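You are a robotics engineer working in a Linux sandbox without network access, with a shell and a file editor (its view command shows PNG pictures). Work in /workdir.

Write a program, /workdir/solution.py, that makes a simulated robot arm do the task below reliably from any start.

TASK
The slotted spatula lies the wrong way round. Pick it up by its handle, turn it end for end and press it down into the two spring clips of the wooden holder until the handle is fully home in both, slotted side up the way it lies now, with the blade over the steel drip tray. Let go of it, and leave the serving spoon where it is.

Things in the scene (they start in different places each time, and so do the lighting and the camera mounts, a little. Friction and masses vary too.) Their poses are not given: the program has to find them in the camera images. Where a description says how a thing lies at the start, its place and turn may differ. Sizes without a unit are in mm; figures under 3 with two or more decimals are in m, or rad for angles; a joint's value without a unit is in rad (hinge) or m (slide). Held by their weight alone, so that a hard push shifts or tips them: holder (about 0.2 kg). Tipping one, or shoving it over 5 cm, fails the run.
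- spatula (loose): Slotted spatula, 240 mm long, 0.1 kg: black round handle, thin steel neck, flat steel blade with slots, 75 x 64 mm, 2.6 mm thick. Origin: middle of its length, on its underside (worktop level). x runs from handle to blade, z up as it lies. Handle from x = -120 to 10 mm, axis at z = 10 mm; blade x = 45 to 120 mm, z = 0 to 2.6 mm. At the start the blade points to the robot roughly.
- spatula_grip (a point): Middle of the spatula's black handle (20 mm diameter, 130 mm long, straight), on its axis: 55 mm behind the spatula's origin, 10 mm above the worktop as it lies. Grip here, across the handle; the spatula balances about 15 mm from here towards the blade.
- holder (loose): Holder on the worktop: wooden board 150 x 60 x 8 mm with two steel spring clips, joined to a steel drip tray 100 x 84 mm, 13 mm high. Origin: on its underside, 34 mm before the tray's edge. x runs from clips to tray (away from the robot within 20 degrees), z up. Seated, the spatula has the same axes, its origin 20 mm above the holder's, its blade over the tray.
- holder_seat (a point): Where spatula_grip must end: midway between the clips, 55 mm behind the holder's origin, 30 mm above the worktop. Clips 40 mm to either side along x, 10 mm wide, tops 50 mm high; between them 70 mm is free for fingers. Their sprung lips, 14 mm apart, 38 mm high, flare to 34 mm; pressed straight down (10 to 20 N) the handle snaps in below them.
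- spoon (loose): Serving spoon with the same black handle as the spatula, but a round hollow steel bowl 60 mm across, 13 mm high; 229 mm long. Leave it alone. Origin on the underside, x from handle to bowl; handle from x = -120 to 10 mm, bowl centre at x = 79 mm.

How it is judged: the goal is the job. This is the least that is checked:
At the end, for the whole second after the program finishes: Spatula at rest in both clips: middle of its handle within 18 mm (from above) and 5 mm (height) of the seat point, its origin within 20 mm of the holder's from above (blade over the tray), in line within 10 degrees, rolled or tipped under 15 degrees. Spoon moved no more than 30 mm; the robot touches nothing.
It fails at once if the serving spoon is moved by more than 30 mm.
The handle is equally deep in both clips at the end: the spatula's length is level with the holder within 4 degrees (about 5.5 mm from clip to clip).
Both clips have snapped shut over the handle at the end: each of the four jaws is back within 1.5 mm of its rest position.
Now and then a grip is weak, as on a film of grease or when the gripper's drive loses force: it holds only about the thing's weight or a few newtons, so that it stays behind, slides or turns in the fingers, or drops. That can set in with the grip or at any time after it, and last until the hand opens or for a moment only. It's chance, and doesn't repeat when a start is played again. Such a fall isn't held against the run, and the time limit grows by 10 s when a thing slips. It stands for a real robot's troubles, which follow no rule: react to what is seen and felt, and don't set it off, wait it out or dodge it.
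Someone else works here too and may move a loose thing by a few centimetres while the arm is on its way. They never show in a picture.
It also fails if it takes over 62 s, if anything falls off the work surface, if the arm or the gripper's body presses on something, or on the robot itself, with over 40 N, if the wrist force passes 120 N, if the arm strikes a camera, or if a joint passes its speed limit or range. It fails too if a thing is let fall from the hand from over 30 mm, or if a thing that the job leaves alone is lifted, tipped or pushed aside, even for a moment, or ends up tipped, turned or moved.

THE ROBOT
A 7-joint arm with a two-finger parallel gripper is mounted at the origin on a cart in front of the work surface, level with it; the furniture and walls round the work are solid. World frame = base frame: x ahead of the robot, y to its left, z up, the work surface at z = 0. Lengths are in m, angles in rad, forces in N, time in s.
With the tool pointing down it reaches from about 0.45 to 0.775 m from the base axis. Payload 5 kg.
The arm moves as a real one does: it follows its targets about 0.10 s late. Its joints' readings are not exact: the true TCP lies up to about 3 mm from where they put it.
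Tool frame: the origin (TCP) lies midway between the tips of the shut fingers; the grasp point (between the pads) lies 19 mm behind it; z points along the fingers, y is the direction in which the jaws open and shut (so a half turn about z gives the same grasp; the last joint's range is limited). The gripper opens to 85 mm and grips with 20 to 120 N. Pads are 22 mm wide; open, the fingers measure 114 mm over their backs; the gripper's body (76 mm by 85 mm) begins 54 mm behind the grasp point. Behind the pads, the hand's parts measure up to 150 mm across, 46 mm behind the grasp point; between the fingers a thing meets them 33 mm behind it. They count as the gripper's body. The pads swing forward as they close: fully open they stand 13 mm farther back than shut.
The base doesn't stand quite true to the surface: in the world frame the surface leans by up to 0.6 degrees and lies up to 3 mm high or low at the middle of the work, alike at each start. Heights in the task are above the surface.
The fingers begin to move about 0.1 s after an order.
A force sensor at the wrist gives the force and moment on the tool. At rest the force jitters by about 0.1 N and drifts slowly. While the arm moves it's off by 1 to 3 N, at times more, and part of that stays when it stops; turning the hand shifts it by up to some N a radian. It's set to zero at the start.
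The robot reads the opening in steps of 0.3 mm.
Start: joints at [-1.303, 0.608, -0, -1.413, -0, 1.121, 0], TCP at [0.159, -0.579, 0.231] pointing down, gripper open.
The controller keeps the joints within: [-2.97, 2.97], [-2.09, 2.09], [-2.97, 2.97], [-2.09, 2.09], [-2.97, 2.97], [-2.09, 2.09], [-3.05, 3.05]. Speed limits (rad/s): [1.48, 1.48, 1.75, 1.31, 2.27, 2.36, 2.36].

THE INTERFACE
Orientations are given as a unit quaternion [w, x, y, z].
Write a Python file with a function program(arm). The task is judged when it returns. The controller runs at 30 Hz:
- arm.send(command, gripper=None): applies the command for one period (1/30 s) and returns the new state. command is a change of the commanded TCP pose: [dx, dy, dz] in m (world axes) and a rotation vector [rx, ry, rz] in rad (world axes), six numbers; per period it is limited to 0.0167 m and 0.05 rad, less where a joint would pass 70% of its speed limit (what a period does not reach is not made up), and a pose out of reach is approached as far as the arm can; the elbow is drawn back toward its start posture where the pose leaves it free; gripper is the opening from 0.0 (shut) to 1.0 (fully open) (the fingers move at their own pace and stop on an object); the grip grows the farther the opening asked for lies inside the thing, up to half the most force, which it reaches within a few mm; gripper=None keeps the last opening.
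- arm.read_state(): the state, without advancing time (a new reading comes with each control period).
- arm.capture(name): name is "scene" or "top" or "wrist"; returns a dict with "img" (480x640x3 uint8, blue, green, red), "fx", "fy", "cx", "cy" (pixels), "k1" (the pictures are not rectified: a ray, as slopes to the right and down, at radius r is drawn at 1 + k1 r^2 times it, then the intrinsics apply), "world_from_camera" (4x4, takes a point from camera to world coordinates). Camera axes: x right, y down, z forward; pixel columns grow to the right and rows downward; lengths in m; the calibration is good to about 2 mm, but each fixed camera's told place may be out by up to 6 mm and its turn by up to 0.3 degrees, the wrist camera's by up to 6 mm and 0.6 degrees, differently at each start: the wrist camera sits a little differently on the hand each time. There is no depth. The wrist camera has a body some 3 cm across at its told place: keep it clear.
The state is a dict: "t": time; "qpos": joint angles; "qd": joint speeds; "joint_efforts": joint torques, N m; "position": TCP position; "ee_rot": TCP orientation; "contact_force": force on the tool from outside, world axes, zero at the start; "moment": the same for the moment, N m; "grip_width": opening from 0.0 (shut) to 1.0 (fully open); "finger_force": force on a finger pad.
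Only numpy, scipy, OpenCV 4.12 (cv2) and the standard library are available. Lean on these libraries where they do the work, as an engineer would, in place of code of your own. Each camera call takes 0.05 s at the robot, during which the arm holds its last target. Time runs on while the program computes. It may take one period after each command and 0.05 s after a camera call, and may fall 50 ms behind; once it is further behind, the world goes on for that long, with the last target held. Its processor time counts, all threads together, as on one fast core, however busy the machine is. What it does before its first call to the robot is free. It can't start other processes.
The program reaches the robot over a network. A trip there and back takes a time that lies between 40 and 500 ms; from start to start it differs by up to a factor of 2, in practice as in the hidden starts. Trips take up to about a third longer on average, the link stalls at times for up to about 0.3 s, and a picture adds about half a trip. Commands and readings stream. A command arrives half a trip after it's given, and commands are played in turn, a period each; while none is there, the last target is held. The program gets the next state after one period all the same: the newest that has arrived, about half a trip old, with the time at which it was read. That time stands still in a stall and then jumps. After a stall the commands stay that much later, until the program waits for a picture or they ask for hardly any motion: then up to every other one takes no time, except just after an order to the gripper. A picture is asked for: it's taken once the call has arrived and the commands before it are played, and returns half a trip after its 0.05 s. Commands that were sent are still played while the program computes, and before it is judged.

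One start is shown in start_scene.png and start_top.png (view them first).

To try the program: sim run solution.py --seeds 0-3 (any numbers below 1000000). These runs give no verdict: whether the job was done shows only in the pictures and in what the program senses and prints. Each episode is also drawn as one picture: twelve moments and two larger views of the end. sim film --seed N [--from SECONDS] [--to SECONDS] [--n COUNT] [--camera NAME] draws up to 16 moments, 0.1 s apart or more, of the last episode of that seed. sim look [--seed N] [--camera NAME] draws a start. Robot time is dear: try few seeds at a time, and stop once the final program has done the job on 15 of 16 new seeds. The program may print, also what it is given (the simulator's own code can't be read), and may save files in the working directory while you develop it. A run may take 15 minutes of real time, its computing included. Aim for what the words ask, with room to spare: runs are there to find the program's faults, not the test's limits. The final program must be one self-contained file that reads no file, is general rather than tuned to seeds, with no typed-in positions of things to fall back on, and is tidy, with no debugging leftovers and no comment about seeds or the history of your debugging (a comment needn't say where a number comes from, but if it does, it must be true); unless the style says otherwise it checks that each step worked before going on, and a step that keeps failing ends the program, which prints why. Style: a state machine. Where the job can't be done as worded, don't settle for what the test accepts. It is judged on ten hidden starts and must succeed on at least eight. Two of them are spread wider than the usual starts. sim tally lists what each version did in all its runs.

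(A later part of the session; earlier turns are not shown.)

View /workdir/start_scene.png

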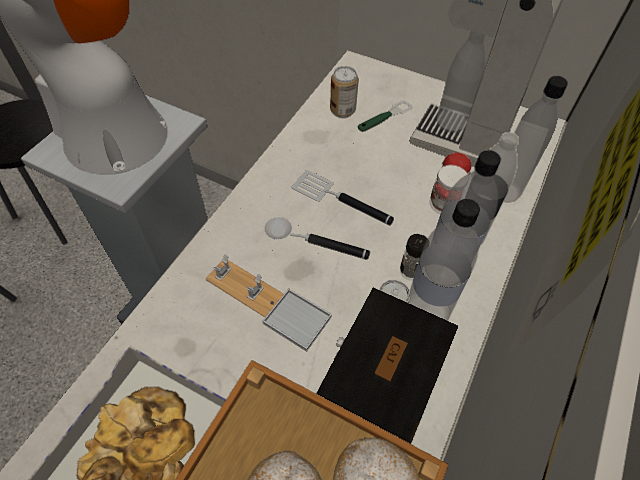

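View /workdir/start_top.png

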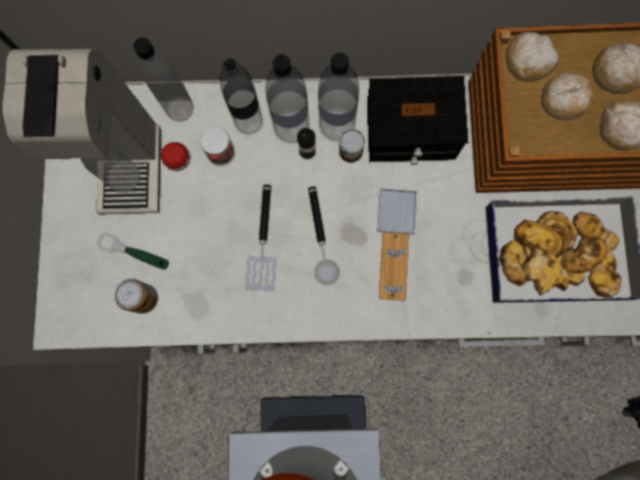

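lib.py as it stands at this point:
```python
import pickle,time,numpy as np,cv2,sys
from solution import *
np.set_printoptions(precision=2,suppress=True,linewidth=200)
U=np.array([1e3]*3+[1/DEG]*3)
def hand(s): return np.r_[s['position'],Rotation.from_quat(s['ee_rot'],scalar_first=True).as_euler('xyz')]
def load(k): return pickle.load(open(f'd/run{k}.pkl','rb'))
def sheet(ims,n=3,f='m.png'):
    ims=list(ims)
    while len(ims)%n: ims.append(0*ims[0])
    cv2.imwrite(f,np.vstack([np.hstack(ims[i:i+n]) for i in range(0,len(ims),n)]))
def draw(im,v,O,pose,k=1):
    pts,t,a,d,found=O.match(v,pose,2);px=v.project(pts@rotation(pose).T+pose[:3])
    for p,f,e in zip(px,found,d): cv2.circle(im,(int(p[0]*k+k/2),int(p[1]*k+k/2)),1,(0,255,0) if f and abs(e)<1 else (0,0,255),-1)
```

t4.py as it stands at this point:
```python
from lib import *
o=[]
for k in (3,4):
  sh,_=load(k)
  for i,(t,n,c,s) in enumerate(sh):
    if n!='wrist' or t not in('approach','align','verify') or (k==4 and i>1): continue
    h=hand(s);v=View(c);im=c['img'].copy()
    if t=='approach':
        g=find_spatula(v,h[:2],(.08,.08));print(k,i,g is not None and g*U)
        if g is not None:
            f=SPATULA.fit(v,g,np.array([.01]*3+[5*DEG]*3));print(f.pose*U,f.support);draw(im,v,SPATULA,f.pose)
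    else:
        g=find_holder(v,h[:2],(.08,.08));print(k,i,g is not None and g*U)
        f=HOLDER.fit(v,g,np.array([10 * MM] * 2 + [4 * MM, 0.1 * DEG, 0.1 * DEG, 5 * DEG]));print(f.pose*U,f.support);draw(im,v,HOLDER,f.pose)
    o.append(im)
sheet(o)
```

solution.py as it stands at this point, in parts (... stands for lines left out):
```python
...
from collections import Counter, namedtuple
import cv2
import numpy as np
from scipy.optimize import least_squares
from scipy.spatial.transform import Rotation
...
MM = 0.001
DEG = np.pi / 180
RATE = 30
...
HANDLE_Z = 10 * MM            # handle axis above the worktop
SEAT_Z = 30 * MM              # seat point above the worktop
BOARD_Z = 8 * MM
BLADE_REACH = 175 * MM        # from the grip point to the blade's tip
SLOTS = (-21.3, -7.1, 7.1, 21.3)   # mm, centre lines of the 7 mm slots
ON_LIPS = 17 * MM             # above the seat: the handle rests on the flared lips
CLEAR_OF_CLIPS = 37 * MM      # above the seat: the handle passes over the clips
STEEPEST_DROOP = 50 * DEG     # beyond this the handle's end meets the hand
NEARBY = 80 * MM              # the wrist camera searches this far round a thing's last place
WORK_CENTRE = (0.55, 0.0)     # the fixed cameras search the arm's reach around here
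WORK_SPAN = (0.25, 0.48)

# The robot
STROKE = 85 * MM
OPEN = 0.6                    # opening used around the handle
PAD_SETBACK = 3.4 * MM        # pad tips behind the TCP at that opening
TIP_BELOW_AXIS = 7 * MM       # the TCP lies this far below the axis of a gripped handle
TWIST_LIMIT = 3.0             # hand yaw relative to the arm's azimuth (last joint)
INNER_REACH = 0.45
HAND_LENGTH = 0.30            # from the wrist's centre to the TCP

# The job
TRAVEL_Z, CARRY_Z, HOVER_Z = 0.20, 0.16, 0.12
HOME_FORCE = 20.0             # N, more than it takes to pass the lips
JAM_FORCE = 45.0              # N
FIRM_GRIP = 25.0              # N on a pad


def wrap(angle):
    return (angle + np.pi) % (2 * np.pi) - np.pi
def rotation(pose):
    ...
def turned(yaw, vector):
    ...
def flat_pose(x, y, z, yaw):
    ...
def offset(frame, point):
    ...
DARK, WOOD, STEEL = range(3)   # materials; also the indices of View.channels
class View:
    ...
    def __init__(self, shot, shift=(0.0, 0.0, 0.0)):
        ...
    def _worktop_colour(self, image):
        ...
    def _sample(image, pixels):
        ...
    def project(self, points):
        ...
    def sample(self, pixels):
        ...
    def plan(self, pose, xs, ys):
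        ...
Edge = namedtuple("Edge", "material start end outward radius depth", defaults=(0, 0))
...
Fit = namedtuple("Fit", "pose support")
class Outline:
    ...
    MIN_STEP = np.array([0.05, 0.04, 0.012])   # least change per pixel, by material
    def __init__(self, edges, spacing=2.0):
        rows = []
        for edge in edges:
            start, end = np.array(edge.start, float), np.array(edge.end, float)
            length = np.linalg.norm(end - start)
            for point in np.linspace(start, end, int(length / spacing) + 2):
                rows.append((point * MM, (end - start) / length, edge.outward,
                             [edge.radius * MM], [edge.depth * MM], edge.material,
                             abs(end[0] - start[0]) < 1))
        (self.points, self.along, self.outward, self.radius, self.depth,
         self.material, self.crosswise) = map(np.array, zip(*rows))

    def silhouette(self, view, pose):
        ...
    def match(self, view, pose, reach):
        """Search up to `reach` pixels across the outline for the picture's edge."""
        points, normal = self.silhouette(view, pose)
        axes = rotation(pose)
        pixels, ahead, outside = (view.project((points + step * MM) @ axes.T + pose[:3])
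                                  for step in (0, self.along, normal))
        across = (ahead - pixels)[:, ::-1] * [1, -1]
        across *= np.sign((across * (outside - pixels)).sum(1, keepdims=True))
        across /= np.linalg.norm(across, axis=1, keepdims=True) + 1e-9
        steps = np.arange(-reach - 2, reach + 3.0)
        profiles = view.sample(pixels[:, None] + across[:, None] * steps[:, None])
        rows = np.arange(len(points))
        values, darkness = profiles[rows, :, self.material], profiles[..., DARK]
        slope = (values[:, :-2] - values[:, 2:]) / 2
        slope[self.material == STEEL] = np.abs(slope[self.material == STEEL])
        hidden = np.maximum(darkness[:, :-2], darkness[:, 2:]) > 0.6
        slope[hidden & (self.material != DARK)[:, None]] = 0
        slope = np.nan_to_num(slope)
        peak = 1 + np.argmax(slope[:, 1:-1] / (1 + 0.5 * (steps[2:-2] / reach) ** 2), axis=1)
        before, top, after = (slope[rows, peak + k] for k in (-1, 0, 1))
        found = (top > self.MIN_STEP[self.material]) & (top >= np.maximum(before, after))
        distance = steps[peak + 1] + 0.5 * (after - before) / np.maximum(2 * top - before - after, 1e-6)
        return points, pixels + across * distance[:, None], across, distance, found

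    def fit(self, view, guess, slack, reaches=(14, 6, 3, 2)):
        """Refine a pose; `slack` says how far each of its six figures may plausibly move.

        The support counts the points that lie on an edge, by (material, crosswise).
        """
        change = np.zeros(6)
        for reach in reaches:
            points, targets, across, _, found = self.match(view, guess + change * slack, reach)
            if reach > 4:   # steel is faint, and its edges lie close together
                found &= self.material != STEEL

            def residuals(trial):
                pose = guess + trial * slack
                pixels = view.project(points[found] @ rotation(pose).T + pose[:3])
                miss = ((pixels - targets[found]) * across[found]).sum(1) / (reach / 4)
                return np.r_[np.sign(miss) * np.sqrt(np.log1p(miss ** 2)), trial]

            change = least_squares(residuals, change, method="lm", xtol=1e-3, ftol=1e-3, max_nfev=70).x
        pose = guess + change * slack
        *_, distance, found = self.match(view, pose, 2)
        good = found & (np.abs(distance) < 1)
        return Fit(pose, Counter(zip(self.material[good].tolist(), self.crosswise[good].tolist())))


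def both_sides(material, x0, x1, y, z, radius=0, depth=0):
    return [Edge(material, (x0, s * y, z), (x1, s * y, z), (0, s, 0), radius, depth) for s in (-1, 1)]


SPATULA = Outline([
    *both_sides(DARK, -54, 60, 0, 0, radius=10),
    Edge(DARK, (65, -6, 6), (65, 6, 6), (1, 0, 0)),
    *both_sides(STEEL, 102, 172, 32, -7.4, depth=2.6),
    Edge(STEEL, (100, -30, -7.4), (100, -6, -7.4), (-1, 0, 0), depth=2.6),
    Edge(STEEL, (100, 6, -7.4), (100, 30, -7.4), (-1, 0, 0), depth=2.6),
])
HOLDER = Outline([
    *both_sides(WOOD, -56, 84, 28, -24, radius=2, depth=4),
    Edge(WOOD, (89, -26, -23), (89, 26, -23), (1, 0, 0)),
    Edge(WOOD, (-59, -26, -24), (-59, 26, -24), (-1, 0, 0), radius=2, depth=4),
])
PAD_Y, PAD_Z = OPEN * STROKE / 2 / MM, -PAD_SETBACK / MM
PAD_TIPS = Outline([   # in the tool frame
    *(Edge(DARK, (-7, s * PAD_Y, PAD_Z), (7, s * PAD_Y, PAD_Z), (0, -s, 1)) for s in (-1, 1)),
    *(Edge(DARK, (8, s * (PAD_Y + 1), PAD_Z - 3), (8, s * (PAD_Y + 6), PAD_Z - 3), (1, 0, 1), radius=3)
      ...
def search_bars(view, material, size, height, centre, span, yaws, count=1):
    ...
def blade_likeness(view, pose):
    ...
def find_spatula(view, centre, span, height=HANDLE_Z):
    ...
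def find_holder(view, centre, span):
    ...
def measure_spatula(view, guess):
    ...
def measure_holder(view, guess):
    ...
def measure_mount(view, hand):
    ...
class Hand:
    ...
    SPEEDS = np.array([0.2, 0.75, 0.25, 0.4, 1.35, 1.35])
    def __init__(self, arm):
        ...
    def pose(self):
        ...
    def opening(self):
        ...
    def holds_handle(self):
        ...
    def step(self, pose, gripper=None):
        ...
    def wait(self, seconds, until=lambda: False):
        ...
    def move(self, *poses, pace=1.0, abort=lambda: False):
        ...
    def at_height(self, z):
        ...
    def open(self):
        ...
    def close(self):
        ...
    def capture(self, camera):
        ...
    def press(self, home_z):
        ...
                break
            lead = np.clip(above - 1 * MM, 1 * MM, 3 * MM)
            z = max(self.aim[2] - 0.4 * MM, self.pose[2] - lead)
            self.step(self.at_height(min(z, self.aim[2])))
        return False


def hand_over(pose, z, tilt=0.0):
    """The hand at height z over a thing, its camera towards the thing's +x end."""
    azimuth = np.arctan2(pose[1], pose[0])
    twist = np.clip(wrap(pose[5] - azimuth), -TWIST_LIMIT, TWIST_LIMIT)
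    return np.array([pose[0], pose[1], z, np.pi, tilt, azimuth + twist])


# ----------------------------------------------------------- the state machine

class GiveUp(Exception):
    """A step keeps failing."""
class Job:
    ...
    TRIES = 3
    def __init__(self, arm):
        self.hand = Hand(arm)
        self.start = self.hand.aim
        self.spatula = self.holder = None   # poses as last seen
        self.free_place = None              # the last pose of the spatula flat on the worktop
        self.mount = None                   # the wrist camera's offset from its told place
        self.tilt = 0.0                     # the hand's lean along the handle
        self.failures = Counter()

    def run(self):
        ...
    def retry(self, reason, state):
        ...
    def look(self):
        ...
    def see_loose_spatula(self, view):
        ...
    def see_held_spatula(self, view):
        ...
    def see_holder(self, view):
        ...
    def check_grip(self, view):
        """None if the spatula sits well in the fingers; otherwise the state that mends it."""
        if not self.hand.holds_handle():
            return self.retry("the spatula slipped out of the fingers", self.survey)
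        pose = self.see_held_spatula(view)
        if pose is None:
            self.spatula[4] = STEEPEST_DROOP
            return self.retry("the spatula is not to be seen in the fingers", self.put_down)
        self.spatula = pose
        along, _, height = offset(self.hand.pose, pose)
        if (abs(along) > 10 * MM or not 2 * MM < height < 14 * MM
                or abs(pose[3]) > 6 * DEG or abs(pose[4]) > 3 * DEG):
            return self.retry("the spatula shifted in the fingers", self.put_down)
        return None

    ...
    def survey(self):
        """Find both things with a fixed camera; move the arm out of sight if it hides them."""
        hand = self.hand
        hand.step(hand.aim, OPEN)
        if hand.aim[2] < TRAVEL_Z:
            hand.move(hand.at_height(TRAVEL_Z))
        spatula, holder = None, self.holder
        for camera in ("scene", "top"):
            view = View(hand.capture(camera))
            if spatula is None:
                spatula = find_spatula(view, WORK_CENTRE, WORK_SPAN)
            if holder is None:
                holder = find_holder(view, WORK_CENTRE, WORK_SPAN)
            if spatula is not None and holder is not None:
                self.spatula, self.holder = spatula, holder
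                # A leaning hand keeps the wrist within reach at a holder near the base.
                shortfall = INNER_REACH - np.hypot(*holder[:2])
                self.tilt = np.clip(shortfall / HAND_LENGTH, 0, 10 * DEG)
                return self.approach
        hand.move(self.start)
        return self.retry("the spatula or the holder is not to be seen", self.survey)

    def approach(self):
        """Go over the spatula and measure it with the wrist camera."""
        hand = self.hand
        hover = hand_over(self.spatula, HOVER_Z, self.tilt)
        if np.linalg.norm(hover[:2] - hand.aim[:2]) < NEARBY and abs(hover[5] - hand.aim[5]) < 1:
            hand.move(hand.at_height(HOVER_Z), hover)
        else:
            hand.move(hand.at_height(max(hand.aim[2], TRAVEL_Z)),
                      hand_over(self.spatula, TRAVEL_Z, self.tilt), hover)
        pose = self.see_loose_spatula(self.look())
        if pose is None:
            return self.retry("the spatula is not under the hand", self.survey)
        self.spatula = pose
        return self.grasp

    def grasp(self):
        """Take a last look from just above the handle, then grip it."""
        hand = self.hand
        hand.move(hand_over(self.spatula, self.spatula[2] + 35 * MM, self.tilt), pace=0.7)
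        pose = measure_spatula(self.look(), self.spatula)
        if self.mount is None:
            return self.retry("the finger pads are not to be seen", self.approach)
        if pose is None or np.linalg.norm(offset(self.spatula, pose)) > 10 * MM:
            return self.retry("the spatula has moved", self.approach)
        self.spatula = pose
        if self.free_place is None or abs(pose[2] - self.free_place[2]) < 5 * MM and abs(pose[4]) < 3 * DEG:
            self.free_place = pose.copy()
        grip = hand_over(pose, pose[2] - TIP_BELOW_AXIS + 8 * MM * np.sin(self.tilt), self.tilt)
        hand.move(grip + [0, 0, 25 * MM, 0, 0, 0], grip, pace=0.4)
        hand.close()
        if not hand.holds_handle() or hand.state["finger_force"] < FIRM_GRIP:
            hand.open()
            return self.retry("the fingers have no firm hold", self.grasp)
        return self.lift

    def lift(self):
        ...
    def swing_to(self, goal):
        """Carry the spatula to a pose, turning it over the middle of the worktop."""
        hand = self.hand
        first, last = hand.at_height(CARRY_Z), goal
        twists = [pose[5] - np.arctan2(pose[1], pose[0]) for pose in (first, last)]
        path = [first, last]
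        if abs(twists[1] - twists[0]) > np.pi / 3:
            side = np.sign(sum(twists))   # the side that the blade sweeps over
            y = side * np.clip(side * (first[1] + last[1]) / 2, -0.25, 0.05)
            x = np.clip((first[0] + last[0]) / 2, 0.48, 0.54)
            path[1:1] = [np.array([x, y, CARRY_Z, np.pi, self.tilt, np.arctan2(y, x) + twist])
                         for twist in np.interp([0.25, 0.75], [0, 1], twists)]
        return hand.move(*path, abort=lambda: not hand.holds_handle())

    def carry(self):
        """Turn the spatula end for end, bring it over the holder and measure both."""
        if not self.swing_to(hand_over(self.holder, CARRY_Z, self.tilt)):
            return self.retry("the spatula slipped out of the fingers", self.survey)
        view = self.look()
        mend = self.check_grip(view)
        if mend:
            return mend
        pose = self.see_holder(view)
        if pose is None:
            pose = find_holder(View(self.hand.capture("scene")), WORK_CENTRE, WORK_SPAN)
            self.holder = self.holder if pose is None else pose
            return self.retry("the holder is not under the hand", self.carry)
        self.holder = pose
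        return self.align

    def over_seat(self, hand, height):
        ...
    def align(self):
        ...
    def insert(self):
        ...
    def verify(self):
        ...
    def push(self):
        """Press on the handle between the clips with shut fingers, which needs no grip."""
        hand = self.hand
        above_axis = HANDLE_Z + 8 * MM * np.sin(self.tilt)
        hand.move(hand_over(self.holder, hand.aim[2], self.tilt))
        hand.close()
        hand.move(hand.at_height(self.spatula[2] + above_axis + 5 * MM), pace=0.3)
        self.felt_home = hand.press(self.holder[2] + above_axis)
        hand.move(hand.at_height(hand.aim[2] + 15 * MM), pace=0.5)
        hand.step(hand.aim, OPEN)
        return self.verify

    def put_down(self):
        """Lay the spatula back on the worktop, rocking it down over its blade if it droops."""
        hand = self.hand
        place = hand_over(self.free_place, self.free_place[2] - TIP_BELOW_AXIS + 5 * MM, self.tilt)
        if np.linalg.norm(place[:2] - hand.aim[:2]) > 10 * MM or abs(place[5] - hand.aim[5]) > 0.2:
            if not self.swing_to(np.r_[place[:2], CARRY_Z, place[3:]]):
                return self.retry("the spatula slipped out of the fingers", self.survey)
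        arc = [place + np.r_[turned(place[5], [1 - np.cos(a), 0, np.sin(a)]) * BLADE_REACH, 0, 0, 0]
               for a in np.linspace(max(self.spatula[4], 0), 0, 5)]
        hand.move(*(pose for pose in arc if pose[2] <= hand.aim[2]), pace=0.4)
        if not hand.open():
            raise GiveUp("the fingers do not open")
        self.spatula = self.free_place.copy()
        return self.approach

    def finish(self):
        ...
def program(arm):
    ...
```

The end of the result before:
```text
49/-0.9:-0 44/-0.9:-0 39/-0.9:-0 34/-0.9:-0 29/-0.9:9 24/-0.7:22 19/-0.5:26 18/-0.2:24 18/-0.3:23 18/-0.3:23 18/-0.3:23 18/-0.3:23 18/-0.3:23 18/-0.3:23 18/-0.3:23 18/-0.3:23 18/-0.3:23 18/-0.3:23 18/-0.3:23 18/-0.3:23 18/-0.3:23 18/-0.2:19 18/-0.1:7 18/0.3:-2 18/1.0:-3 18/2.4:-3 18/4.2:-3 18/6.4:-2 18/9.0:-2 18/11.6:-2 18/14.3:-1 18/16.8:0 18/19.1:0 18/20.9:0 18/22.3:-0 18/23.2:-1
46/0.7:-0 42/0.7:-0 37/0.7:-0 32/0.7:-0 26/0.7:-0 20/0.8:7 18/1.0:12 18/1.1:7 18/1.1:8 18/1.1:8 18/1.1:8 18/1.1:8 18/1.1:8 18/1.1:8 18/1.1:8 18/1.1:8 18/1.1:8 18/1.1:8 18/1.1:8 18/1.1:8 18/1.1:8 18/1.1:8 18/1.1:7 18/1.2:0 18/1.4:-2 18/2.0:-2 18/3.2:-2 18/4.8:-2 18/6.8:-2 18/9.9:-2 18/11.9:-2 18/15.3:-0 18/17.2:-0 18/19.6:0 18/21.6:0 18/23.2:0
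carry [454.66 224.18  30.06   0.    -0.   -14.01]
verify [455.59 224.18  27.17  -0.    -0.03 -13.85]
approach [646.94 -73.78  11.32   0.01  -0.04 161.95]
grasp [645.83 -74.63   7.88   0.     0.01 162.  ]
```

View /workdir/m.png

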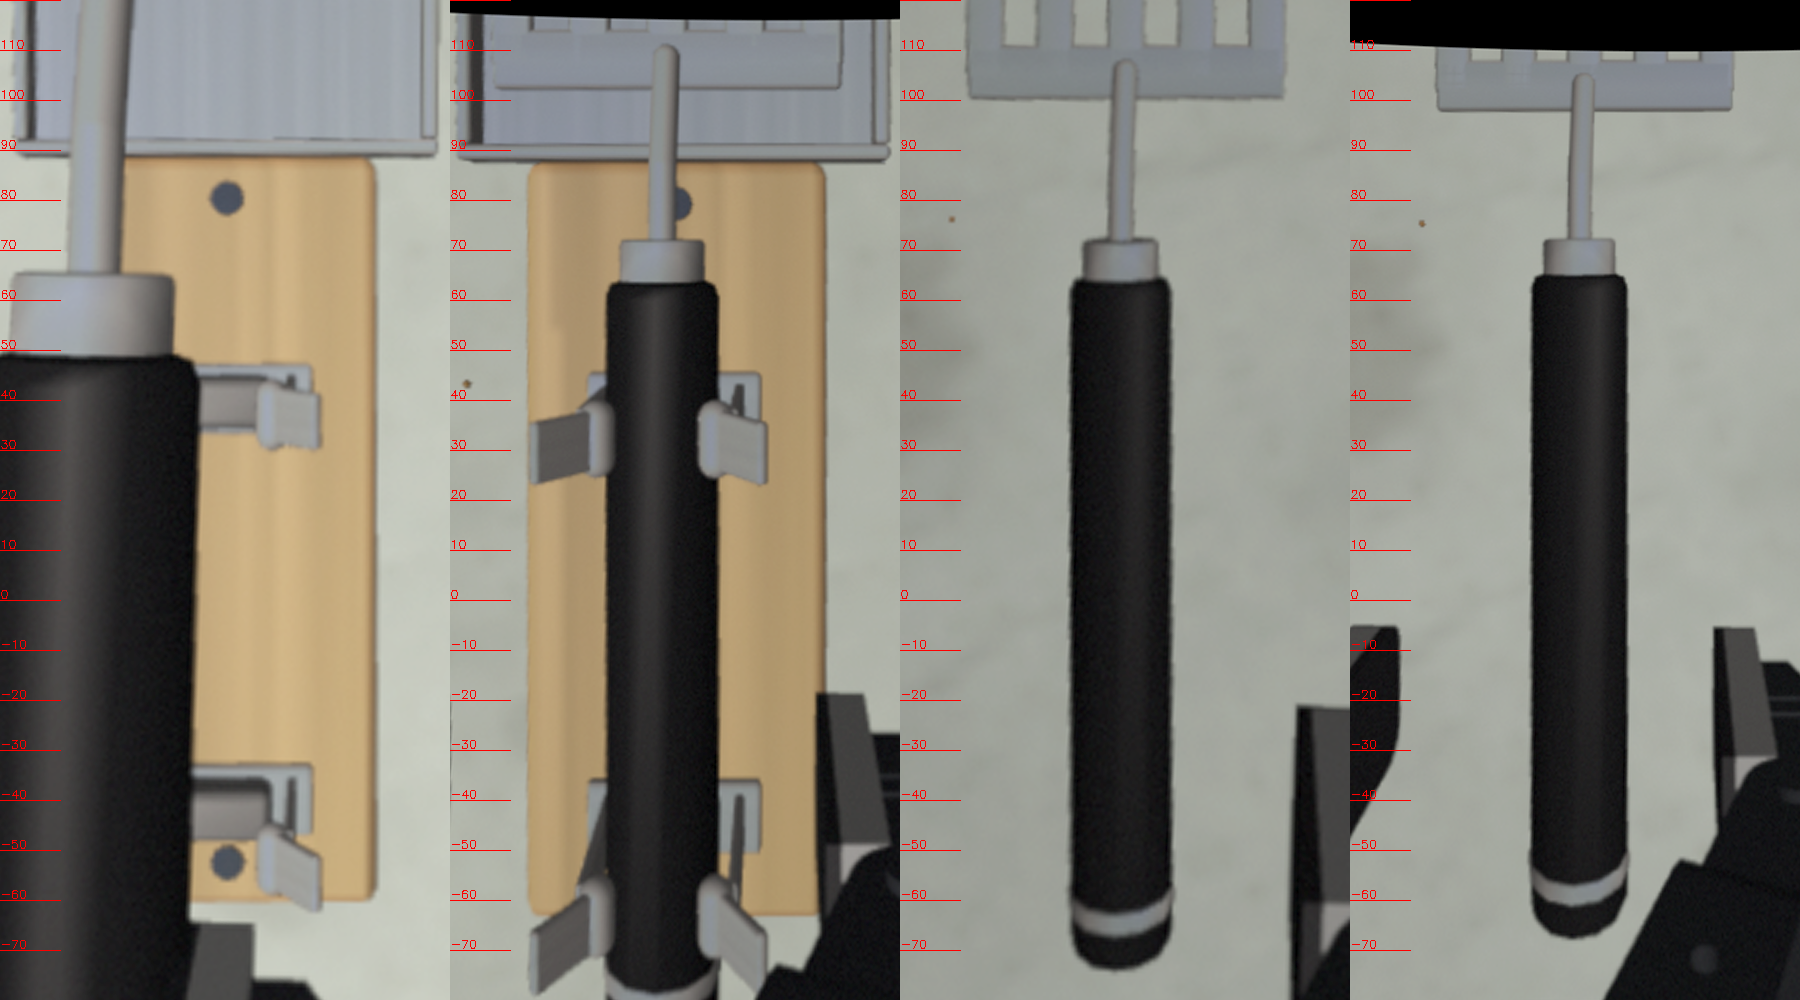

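```bash
cd /workdir; cat > ed.py <<'E'
def edit(*pairs,f='solution.py'):
    s=open(f).read()
    for a,b in pairs:
        assert s.count(a)==1,(s.count(a),a)
        s=s.replace(a,b)
    open(f,'w').write(s)
E
python3 - <<'E'
from ed import edit
edit(
("PAD_SETBACK = 3.4 * MM        # pad tips behind the TCP at that opening","PAD_SETBACK = 6.8 * MM        # where the camera sees the pads' tips then, behind the TCP"),
("> 0.6\n        slope[hidden","> 0.7\n        slope[hidden"),
("""            points, targets, across, _, found = self.match(view, guess + change * slack, reach)
""","""            points, targets, across, _, found = self.match(view, guess + change * slack, reach)
            scatter = np.maximum(reach / 4, self.tolerance / 2)
"""),
(".sum(1) / (reach / 4)",".sum(1) / scatter[found]"),
("= map(np.array, zip(*rows))\n","= map(np.array, zip(*rows))\n        self.tolerance = np.where(self.crosswise, 3.0, 1.0)   # pixels; ends are less sharply defined\n"),
("self.match(view, pose, 2)\n        good = found & (np.abs(distance) < 1)","self.match(view, pose, 3)\n        good = found & (np.abs(distance) < self.tolerance)"),
("reaches=(14, 6, 3, 2)","reaches=(14, 7, 4, 3)"),
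("Edge(DARK, (65, -6, 6), (65, 6, 6), (1, 0, 0)),","Edge(DARK, (64.5, -6, 7), (64.5, 6, 7), (1, 0, 0)),"),
("HOME_FORCE = 20.0             # N, more than it takes to pass the lips","HOME_FORCE = 12.0             # N, once the handle is past the lips"),
("TRAVEL_Z, CARRY_Z, HOVER_Z = 0.20, 0.16, 0.12","TRAVEL_Z, CARRY_Z, HOVER_Z = 0.20, 0.16, 0.14"),
("abs(pose[3]) > 6 * DEG or abs(pose[4]) > 3 * DEG","abs(pose[3]) > 8 * DEG or abs(pose[4]) > 3.5 * DEG"),
('''def hand_over(pose, z, tilt=0.0):
    """The hand at height z over a thing, its camera towards the thing's +x end."""
    azimuth = np.arctan2(pose[1], pose[0])
    twist = np.clip(wrap(pose[5] - azimuth), -TWIST_LIMIT, TWIST_LIMIT)
    return np.array([pose[0], pose[1], z, np.pi, tilt, azimuth + twist])
''','''def azimuth_of(pose):
    return np.arctan2(pose[1], pose[0])


def twist_of(pose):
    """Yaw relative to the arm's plane, which the last joint has to supply."""
    return pose[5] - azimuth_of(pose)
'''),
('''    # Looking
''','''    def over(self, pose, z, ahead=0.0):
        """The hand at height z over a thing, with the camera towards the thing's +x end."""
        place = pose + np.r_[turned(pose[5], [ahead, 0, 0]), 0, 0, 0]
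        twist, now = wrap(twist_of(place)), twist_of(self.hand.aim)
        if abs(twist) > np.pi - 4 * DEG and abs(now) > np.pi / 2:   # no whole turn for a few degrees
            twist = now + wrap(twist - now)
        twist = np.clip(twist, -TWIST_LIMIT, TWIST_LIMIT)
        return np.array([*place[:2], z, np.pi, self.tilt, azimuth_of(place) + twist])

    # Looking
'''),
('''        for camera in ("scene", "top"):
            view = View(hand.capture(camera))
''','''        for camera in ("top", "scene", "wrist"):
            view = View(hand.capture(camera))
'''),
('''Find both things with a fixed camera; move the arm out of sight if it hides them.''','''Find both things roughly; swing the arm aside if it hides them.'''),
('''                shortfall = INNER_REACH - np.hypot(*holder[:2])
''','''                grip, seat = np.hypot(*spatula[:2]), np.hypot(*holder[:2])
                shortfall = min(INNER_REACH - seat, max(grip - seat, 0) / 2 if abs(wrap(twist_of(spatula))) > np.pi / 2 else 1)
'''),
('''        hand.move(self.start)
''','''        aside = max(-0.6, azimuth_of(self.start) - azimuth_of(hand.aim))
        hand.move(np.r_[turned(aside, hand.aim[:3]), np.pi, 0, hand.aim[5] + aside])
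'''),
('''        hover = hand_over(self.spatula, HOVER_Z, self.tilt)
''','''        hover = self.over(self.spatula, HOVER_Z, ahead=40 * MM)   # with the blade in view
'''),
('''            hand.move(hand.at_height(max(hand.aim[2], TRAVEL_Z)),
                      hand_over(self.spatula, TRAVEL_Z, self.tilt), hover)''','''            hand.move(hand.at_height(max(hand.aim[2], TRAVEL_Z)), np.r_[hover[:2], TRAVEL_Z, hover[3:]], hover)'''),
("hand_over(self.spatula, self.spatula[2] + 35 * MM, self.tilt)","self.over(self.spatula, self.spatula[2] + 35 * MM)"),
("hand_over(pose, pose[2] - TIP_BELOW_AXIS + 8 * MM * np.sin(self.tilt), self.tilt)","self.over(pose, pose[2] - TIP_BELOW_AXIS + 8 * MM * np.sin(self.tilt))"),
("[pose[5] - np.arctan2(pose[1], pose[0]) for pose in (first, last)]","[twist_of(first), twist_of(last)]"),
("hand_over(self.holder, CARRY_Z, self.tilt)","self.over(self.holder, CARRY_Z)"),
("hand_over(self.holder, hand.aim[2], self.tilt)","self.over(self.holder, hand.aim[2])"),
("hand_over(self.free_place, self.free_place[2] - TIP_BELOW_AXIS + 5 * MM, self.tilt)","self.over(self.free_place, self.free_place[2] - TIP_BELOW_AXIS + 5 * MM)"),
("        self.failures = Counter()","        self.felt_home = False              # whether the last press ended on the clips' saddles\n        self.failures = Counter()"),
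)
E
cat > x_tw.txt <<'E'
TWIST_LIMIT=3.3
def extra(job,rec):
    h=job.hand; cap=h.capture
    def c(n):
        a=h.aim; r=cap(n)
        if rec.tag in('approach','grasp','lift'): print('   aim twist',round(twist_of(a),3),'miss',(h.pose-a)*U,np.round(h.state['qpos']*100))
        return r
    h.capture=c
E
cat solution.py harness.txt x_touch.txt > dev.py; sim run dev.py --seeds 3; cat solution.py harness.txt x_tw.txt > dev.py; sim run dev.py --seeds 120;  sim run dev.py --seeds 127
```

```text
seed 3: ran (22.39 s, 4.99 s of it while the program computed)
  peaks (forces smoothed over 0.04 s; joint_speed as a share of its limit): {'wrist_N': 2.1, 'joint_speed': 0.41}; upsets: ['spatula was moved 25 mm at 4.0 s']
  printed:
      0.5 survey   w=51.0 ff=0 sp=[ 622. -246.   10.    0.    0.  152.] q7=0.00 ho=[488.  -72.7  30.    0.    0.    3. ] tilt=0.0
    5.7 s: the spatula is not under the hand; going to survey.
      5.7 approach w=51.0 ff=0 sp=[ 622. -246.   10.    0.    0.  152.] q7=-2.77
      9.4 survey   w=51.0 ff=0 sp=[ 607. -216.   10.    0.    0.  152.] q7=-2.84 ho=[488.  -72.7  30.    0.    0.    3. ] tilt=0.0
    10.8 s: the spatula is not under the hand; going to survey.
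     10.8 approach w=51.0 ff=0 sp=[ 607. -216.   10.    0.    0.  152.] q7=-2.83 mount=[ 0.1 -0.7  0.7]
     14.1 survey   w=51.0 ff=0 sp=[ 613. -219.   10.    0.    0.  152.] q7=-2.86 ho=[488.  -72.7  30.    0.    0.    3. ] tilt=0.0
    15.5 s: the spatula is not under the hand; going to survey.
     15.5 approach w=51.0 ff=0 sp=[ 613. -219.   10.    0.    0.  152.] q7=-2.86 mount=[ 0.1 -0.7  0.7]
     18.7 survey   w=51.0 ff=0 sp=[ 613. -219.   10.    0.    0.  152.] q7=-2.88 ho=[488.  -72.7  30.    0.    0.    3. ] tilt=0.0
    Giving up: the spatula is not under the hand.
    saved 5
seed 3 drawn, picture: /workdir/pics/film_6_3.png
1 run
seed 120: ran (28.62 s, 1.57 s of it while the program computed)
  peaks (forces smoothed over 0.04 s; joint_speed as a share of its limit): {'wrist_N': 38.78, 'joint_speed': 0.57}
  printed:
      0.5 survey   w=51.3 ff=0 sp=[ 535.   75.   10.    0.    0. -168.] q7=-0.00 ho=[443.1 181.5  30.    0.    0.    6. ] tilt=0.0
       aim twist -3.066 miss [-0. -0. -0.  0. -0. -0.] [  23.   54.  -13. -181.    9.   79.  299.]
      4.2 approach w=51.0 ff=0 sp=[ 535.3   80.4   11.4   -0.5   -1.5 -168.6] q7=2.99 mount=[-0.5  2.4 -3.8]
       aim twist -3.091 miss [-0. -0. -0.  0. -0. -0.] [  23.   78.  -11. -170.   12.   67.  300.]
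      7.2 grasp    w=17.6 ff=59 sp=[ 534.7   80.2   10.1    0.9    0.5 -168.5] q7=2.99
       aim twist -3.089 miss [-0.  0. -0.  0.  0. -0.] [  23.   81.  -11. -170.   13.   64.  299.]
    8.2 s: the spatula slipped out of the fingers; going to survey.
      8.2 lift     w=0.0 ff=0 inhand=[ -0.   0. -18.] [0.9 0.5 0. ]
     10.5 survey   w=51.0 ff=0 sp=[ 538.   78.   10.    0.    0. -168.] q7=3.01 ho=[443.1 181.5  30.    0.    0.    6. ] tilt=0.0
       aim twist -3.071 miss [ 0. -0.  0.  0.  0. -0.] [  27.   55.  -16. -180.   12.   80.  297.]
     12.0 approach w=51.0 ff=0 sp=[ 535.5   79.9   10.5   -0.5   -1.8 -168.8] q7=2.97 mount=[-0.5  2.4 -3.8]
       aim twist -3.095 miss [-0. -0. -0.  0. -0.  0.] [  25.   78.  -14. -170.   16.   67.  297.]
     15.0 grasp    w=17.6 ff=59 sp=[ 534.8   79.7   10.1    1.3    0.6 -168.7] q7=2.96
       aim twist -3.092 miss [-0. -0. -0. -0. -0. -0.] [  25.   81.  -13. -170.   16.   64.  297.]
     16.1 lift     w=17.6 ff=59 inhand=[0.  0.5 6.4] [ 0.2  0.4 -0.1]
     19.6 carry    w=17.6 ff=59 inhand=[-0.   0.4  6.6] [ 0.7  0.5 -0.1] ho=[444.6 190.4  31.    5.3]
     21.1 align    w=17.6 ff=59 inhand=[-0.   0.4  6.7] [ 0.7  0.5 -0.1] ho=[443.9 189.8  30.7   5.3] rel=[ 0.6  0.5 37.3] [ 0.7  0.6 -0. ]
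       press True end above -1.0 23.2:0 20.0:-1 19.1:-0 19.0:-0 18.7:0 17.6:-0 16.4:-0 15.5:4 14.5:9 13.5:9 12.5:10 11.5:9 10.5:9 9.6:8 8.4:6 7.4:4 6.4:2 5.3:1 4.2:-1 3.1:-1 2.1:-2 1.2:-2 1.0:-1 0.7:-1 0.1:-1 -0.1:-1 -0.4:-1 -0.9:5 -1.0:14
     25.1 insert   w=50.5 ff=0
     26.3 verify   w=51.0 ff=0 ho=[444.  189.8  30.6   5.3] rel=[ 0.2 -0.   0. ] [-0.1  0.4  0.1]
    The spatula is home in both clips.
     27.0 finish   w=51.0 ff=0
    saved 6
seed 120 drawn, picture: /workdir/pics/film_7_120.png
1 run
seed 127: ran (25.37 s, 3.63 s of it while the program computed)
  peaks (forces smoothed over 0.04 s; joint_speed as a share of its limit): {'wrist_N': 7.66, 'joint_speed': 0.56}
  printed:
      0.6 survey   w=51.0 ff=0 sp=[ 604.  201.   10.    0.    0. -156.] q7=-0.00 ho=[ 452.5 -231.6   30.     0.     0.    15. ] tilt=0.0
       aim twist -3.037 miss [-0.  0. -0. -0. -0. -0.] [  39.   72.  -11. -149.    9.   94.  297.]
      4.5 approach w=51.0 ff=0 sp=[ 599.7  196.8   10.2   -0.2   -2.5 -157. ] q7=2.97 mount=[ 2.2  1.2 -4.5]
       aim twist -3.057 miss [-0. -0. -0. -0. -0. -0.] [  38.   93.  -11. -138.   12.   84.  298.]
      8.0 grasp    w=17.6 ff=59 sp=[ 598.8  196.9   10.9    1.4    0.3 -156.8] q7=2.97
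       aim twist -3.054 miss [-0. -0. -0. -0. -0. -0.] [  38.   95.  -11. -139.   12.   81.  298.]
    9.2 s: the spatula shifted in the fingers; going to put_down.
      9.2 lift     w=17.1 ff=62 inhand=[0.1 0.5 3.2] [ 0.2  3.9 -0.2]
     10.3 put_down w=48.8 ff=0
       aim twist -3.048 miss [-0. -0.  0.  0.  0. -0.] [  40.   71.  -13. -152.   11.   93.  297.]
    11.9 s: the spatula is not under the hand; going to survey.
     11.9 approach w=51.0 ff=0 sp=[ 598.8  196.9   10.9    1.4    0.3 -156.8] q7=2.97 mount=[ 2.2  1.2 -4.5]
     14.4 survey   w=51.0 ff=0 sp=[ 592.  195.   10.    0.    0. -156.] q7=2.98 ho=[ 452.5 -231.6   30.     0.     0.    15. ] tilt=0.0
       aim twist -3.034 miss [-0.  0. -0. -0. -0. -0.] [  40.   69.  -13. -154.   11.   92.  296.]
    15.8 s: the spatula is not under the hand; going to survey.
     15.8 approach w=51.0 ff=0 sp=[ 592.  195.   10.    0.    0. -156.] q7=2.96 mount=[ 2.2  1.2 -4.5]
     18.2 survey   w=51.0 ff=0 sp=[ 592.  195.   10.    0.    0. -156.] q7=2.97 ho=[ 452.5 -231.6   30.     0.     0.    15. ] tilt=0.0
       aim twist -3.034 miss [-0. -0. -0.  0.  0. -0.] [  40.   69.  -13. -154.   11.   92.  296.]
    19.6 s: the spatula is not under the hand; going to survey.
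     19.6 approach w=51.0 ff=0 sp=[ 592.  195.   10.    0.    0. -156.] q7=2.96 mount=[ 2.2  1.2 -4.5]
     22.0 survey   w=51.0 ff=0 sp=[ 592.  195.   10.    0.    0. -156.] q7=2.96 ho=[ 452.5 -231.6   30.     0.     0.    15. ] tilt=0.0
       aim twist -3.034 miss [-0.  0. -0. -0. -0. -0.] [  40.   69.  -14. -154.   11.   92.  296.]
    Giving up: the spatula is not under the hand.
    saved 7
seed 127 drawn, picture: /workdir/pics/film_8_127.png
1 run
```

```bash
cd /workdir; cat > t4.py <<'E'
from lib import *
o=[]
for k in (5,7):
  sh,_=load(k);cnt=0
  for i,(t,n,c,s) in enumerate(sh):
    if n!='wrist' or t not in('approach',) or cnt>2: continue
    cnt+=1
    h=hand(s);v=View(c);im=c['img'].copy();ctr=(h[:3]-turned(h[5],[.04,0,0]))[:2]
    hs=search_bars(v, DARK, (130 * MM, 20 * MM), .01,ctr,(.08,.08),np.arange(0, 180, 4) * DEG, count=4)
    for p in hs: print('   ',p*U,[round(float(blade_likeness(v,p+[0,0,0,0,0,a])),2) for a in(0,np.pi)])
    g=find_spatula(v,ctr,(.08,.08));print(k,i,g is not None and g*U)
    if g is not None:
        f=SPATULA.fit(v,g,np.array([.01]*3+[5*DEG]*3));print(f.pose*U,f.support);draw(im,v,SPATULA,f.pose)
    o.append(im)
sheet(o)
E
python3 t4.py
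```

View /workdir/m.png

```text
    [ 609.59 -216.74   10.      0.      0.    152.  ] [0.88, 0.0]
    [ 573.59 -198.74   10.      0.      0.    152.  ] [0.0, 0.0]
    [ 648.59 -228.74   10.      0.      0.    164.  ] [0.0, 0.0]
5 1 [ 609.59 -216.74   10.      0.      0.    152.  ]
[ 609.53 -216.82   12.11   -0.04   -1.6   152.7 ] Counter({(0, False): 109, (2, False): 42, (2, True): 28, (0, True): 1})
    [ 613.03 -218.93   10.      0.      0.    152.  ] [0.87, 0.0]
    [ 577.03 -200.93   10.      0.      0.    152.  ] [0.58, 0.18]
    [ 649.03 -236.93   10.      0.      0.    152.  ] [0.38, 0.0]
5 5 [ 613.03 -218.93   10.      0.      0.    152.  ]
[ 609.24 -216.78   11.69   -0.26   -1.8   152.54] Counter({(0, False): 118, (2, False): 69, (2, True): 28, (0, True): 3})
    [ 613.01 -218.97   10.      0.      0.    152.  ] [0.88, 0.0]
    [ 577.01 -200.97   10.      0.      0.    152.  ] [0.62, 0.13]
    [ 649.01 -236.97   10.      0.      0.    152.  ] [0.37, 0.0]
5 9 [ 613.01 -218.97   10.      0.      0.    152.  ]
[ 609.25 -216.94   11.47   -0.26   -1.88  152.53] Counter({(0, False): 118, (2, False): 63, (2, True): 26, (0, True): 1})
    [603.99 198.    10.     0.     0.    24.  ] [0.0, 0.88]
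    [564.99 180.    10.     0.     0.    24.  ] [0.11, 0.63]
    [642.99 213.    10.     0.     0.    20.  ] [0.0, 0.39]
7 1 [ 603.99  198.     10.      0.      0.   -156.  ]
[ 602.22  196.55    5.83   -0.15   -2.43 -157.  ] Counter({(0, False): 118, (2, False): 59, (2, True): 26, (0, True): 4})
    [601.83 196.88  10.     0.     0.    24.  ] [0.0, 0.89]
    [562.83 178.88  10.     0.     0.    24.  ] [0.17, 0.54]
    [643.83 214.88  10.     0.     0.    24.  ] [0.0, 0.38]
7 4 [ 601.83  196.88   10.      0.      0.   -156.  ]
[ 601.45  195.88    6.86    0.21   -1.69 -156.83] Counter({(0, False): 118, (2, False): 67, (2, True): 28, (0, True): 2})
    [601. 195.  10.   0.   0.  24.] [0.0, 0.89]
    [562. 180.  10.   0.   0.  24.] [0.2, 0.51]
    [637. 213.  10.   0.   0.  24.] [0.0, 0.39]
7 7 [ 601.  195.   10.    0.    0. -156.]
[ 601.5   195.94    7.38    0.05   -1.66 -156.82] Counter({(0, False): 118, (2, False): 71, (2, True): 26, (0, True): 1})
```

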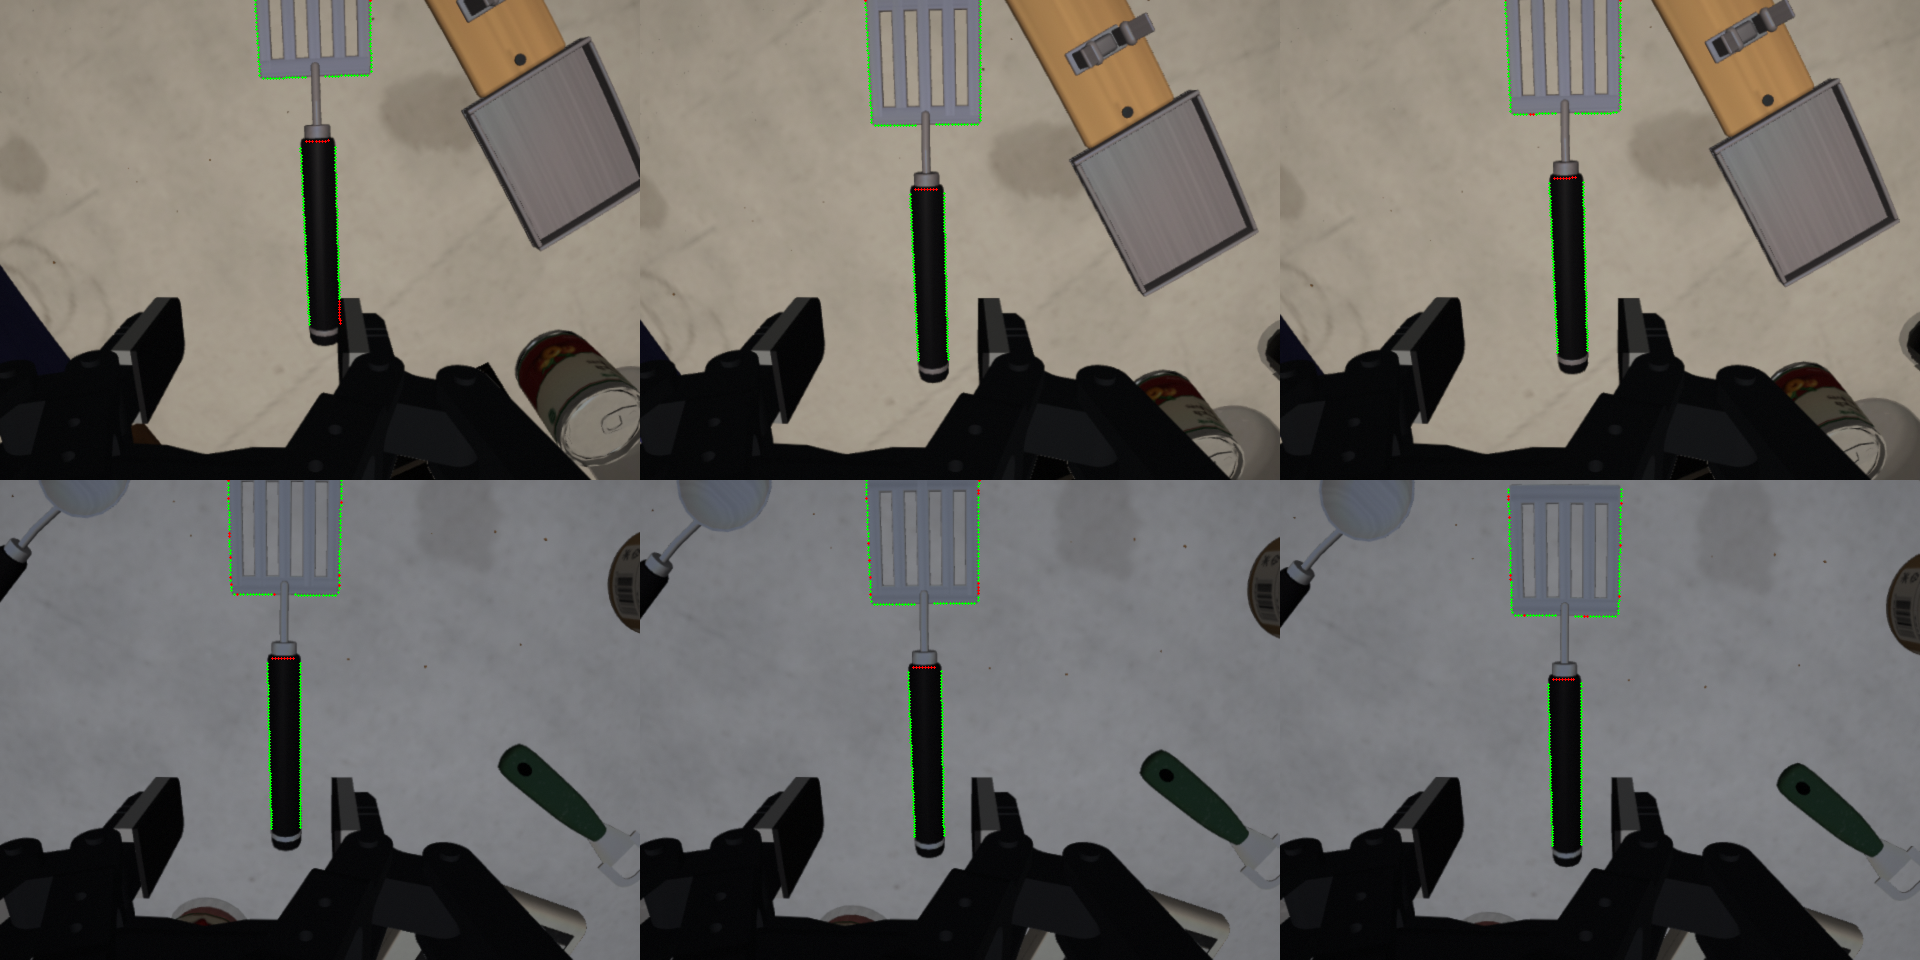

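```bash
cd /workdir; cat > t6.py <<'E'
from lib import *
for k in (2,3,6,7):
  sh,_=load(k);m=None
  for i,(t,n,c,s) in enumerate(sh):
    if n!='wrist': continue
    h=hand(s)
    if m is None: m=measure_mount(View(c),h)
    v=View(c,rotation(h)@m)
    if t in('approach','grasp'):
        g=find_spatula(v,h[:2],(.1,.1))
        if g is None: continue
        res=[]
        for O in (Outline([*both_sides(DARK,-54,60,0,0,radius=10),Edge(DARK, (65, -6, 7), (65, 6, 7), (1, 0, 0))]),):
            p=O.fit(v,g,np.array([.01]*3+[.001,.001,.1])).pose;res.append(p)
        B=Outline([*both_sides(STEEL, 102, 172, 32, -7.4, depth=2.6),Edge(STEEL, (100, -30, -7.4), (100, 30, -7.4), (-1, 0, 0), depth=2.6)])
        f=B.fit(v,p,np.array([.01]*3+[.001,.001,.001]),reaches=(4,4,3))
        print(k,t,'dist %.0f'%((v.eye[2]-.01)*1e3),'handle z %.1f'%(p[2]*1e3),'blade-handle',offset(p,f.pose)*1e3,f.support[2,False])
    if t in('carry','align','verify'):
        g=find_holder(v,h[:2],(.08,.08))
        O=Outline([*both_sides(WOOD, -56, 84, 28, -24, radius=2, depth=4),Edge(WOOD, (89, -26, -23), (89, 26, -23), (1, 0, 0))])
        f=O.fit(v,g,np.array([.01]*3+[.001,.001,.1]));print(k,t,'dist %.0f'%((v.eye[2]-.008)*1e3),f.pose*U,dict(f.support),measure_holder(v,g) is not None and measure_holder(v,g)*U)
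E
python3 t6.py
```

```text
2 approach dist 251 handle z 9.6 blade-handle [-0.83 -0.47  3.05] 21
2 grasp dist 173 handle z 9.1 blade-handle [-0.51 -0.33  1.42] 7
2 carry dist 293 [ 414.57 -128.26   30.02    0.      0.     15.91] {(1, False): 72, (1, True): 25} [ 414.5  -128.3    32.5     0.      0.     15.91]
2 align dist 193 [ 421.57 -126.51   29.93    0.     -0.     15.9 ] {(1, False): 116} False
2 verify dist 195 [ 414.65 -128.58   29.72   -0.     -0.01   16.01] {(1, False): 120, (1, True): 25} [ 414.59 -128.63   29.95   -0.02    0.03   16.02]
3 approach dist 256 handle z 10.2 blade-handle [-0.39 -0.78  5.3 ] 55
3 approach dist 256 handle z 10.6 blade-handle [-0.7  -0.41  4.66] 35
3 grasp dist 179 handle z 10.9 blade-handle [-0.52 -0.48  2.69] 12
3 carry dist 298 [462.55 221.65 -17.14  -0.     0.   -14.07] {(1, False): 83, (1, True): 28} [459.65 224.33  33.11  -0.     0.   -14.01]
3 align dist 199 [459.66 224.67  30.05  -0.    -0.01 -13.99] {(1, False): 118, (1, True): 25} [459.64 224.67  30.09   0.    -0.02 -13.99]
3 carry dist 298 [460.75 223.33   1.97  -0.     0.   -14.03] {(1, False): 80, (1, True): 27} [459.53 224.59  32.19  -0.     0.   -14.  ]
3 align dist 199 [459.64 224.86  30.14   0.    -0.01 -13.99] {(1, False): 118, (1, True): 24} [459.63 224.86  30.16   0.    -0.02 -13.99]
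3 verify dist 200 [459.56 224.69  30.25   0.    -0.01 -13.85] {(1, False): 119, (1, True): 25} [459.51 224.69  30.35  -0.    -0.01 -13.85]
6 approach dist 277 handle z 10.4 blade-handle [ 2.58 -0.55  4.8 ] 55
6 grasp dist 183 handle z 9.9 blade-handle [-0.49 -0.53  3.02] 8
6 approach dist 277 handle z 9.9 blade-handle [-0.26 -0.57  4.95] 64
6 grasp dist 182 handle z 9.9 blade-handle [-0.52 -0.58  3.05] 8
6 carry dist 299 [444.65 190.41  30.48  -0.    -0.     5.35] {(1, False): 79, (1, True): 23} [444.59 190.4   31.    -0.     0.01   5.32]
6 align dist 200 [443.95 189.84  30.71   0.    -0.01   5.34] {(1, False): 114, (1, True): 25} [443.94 189.84  30.69   0.    -0.03   5.35]
6 verify dist 204 [444.07 189.79  30.47   0.    -0.01   5.31] {(1, False): 119, (1, True): 25} [444.02 189.79  30.55  -0.01  -0.01   5.31]
7 approach dist 277 handle z 9.4 blade-handle [-0.19 -0.72  6.9 ] 62
7 grasp dist 183 handle z 10.7 blade-handle [-0.51 -0.34  2.73] 10
7 approach dist 277 handle z 10.3 blade-handle [-0.16 -0.53  5.68] 67
7 approach dist 277 handle z 10.8 blade-handle [-0.3  -0.55  5.19] 68
7 approach dist 277 handle z 11.0 blade-handle [-0.3  -0.48  5.28] 71
7 approach dist 277 handle z 11.1 blade-handle [-0.32 -0.48  5.05] 70
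```

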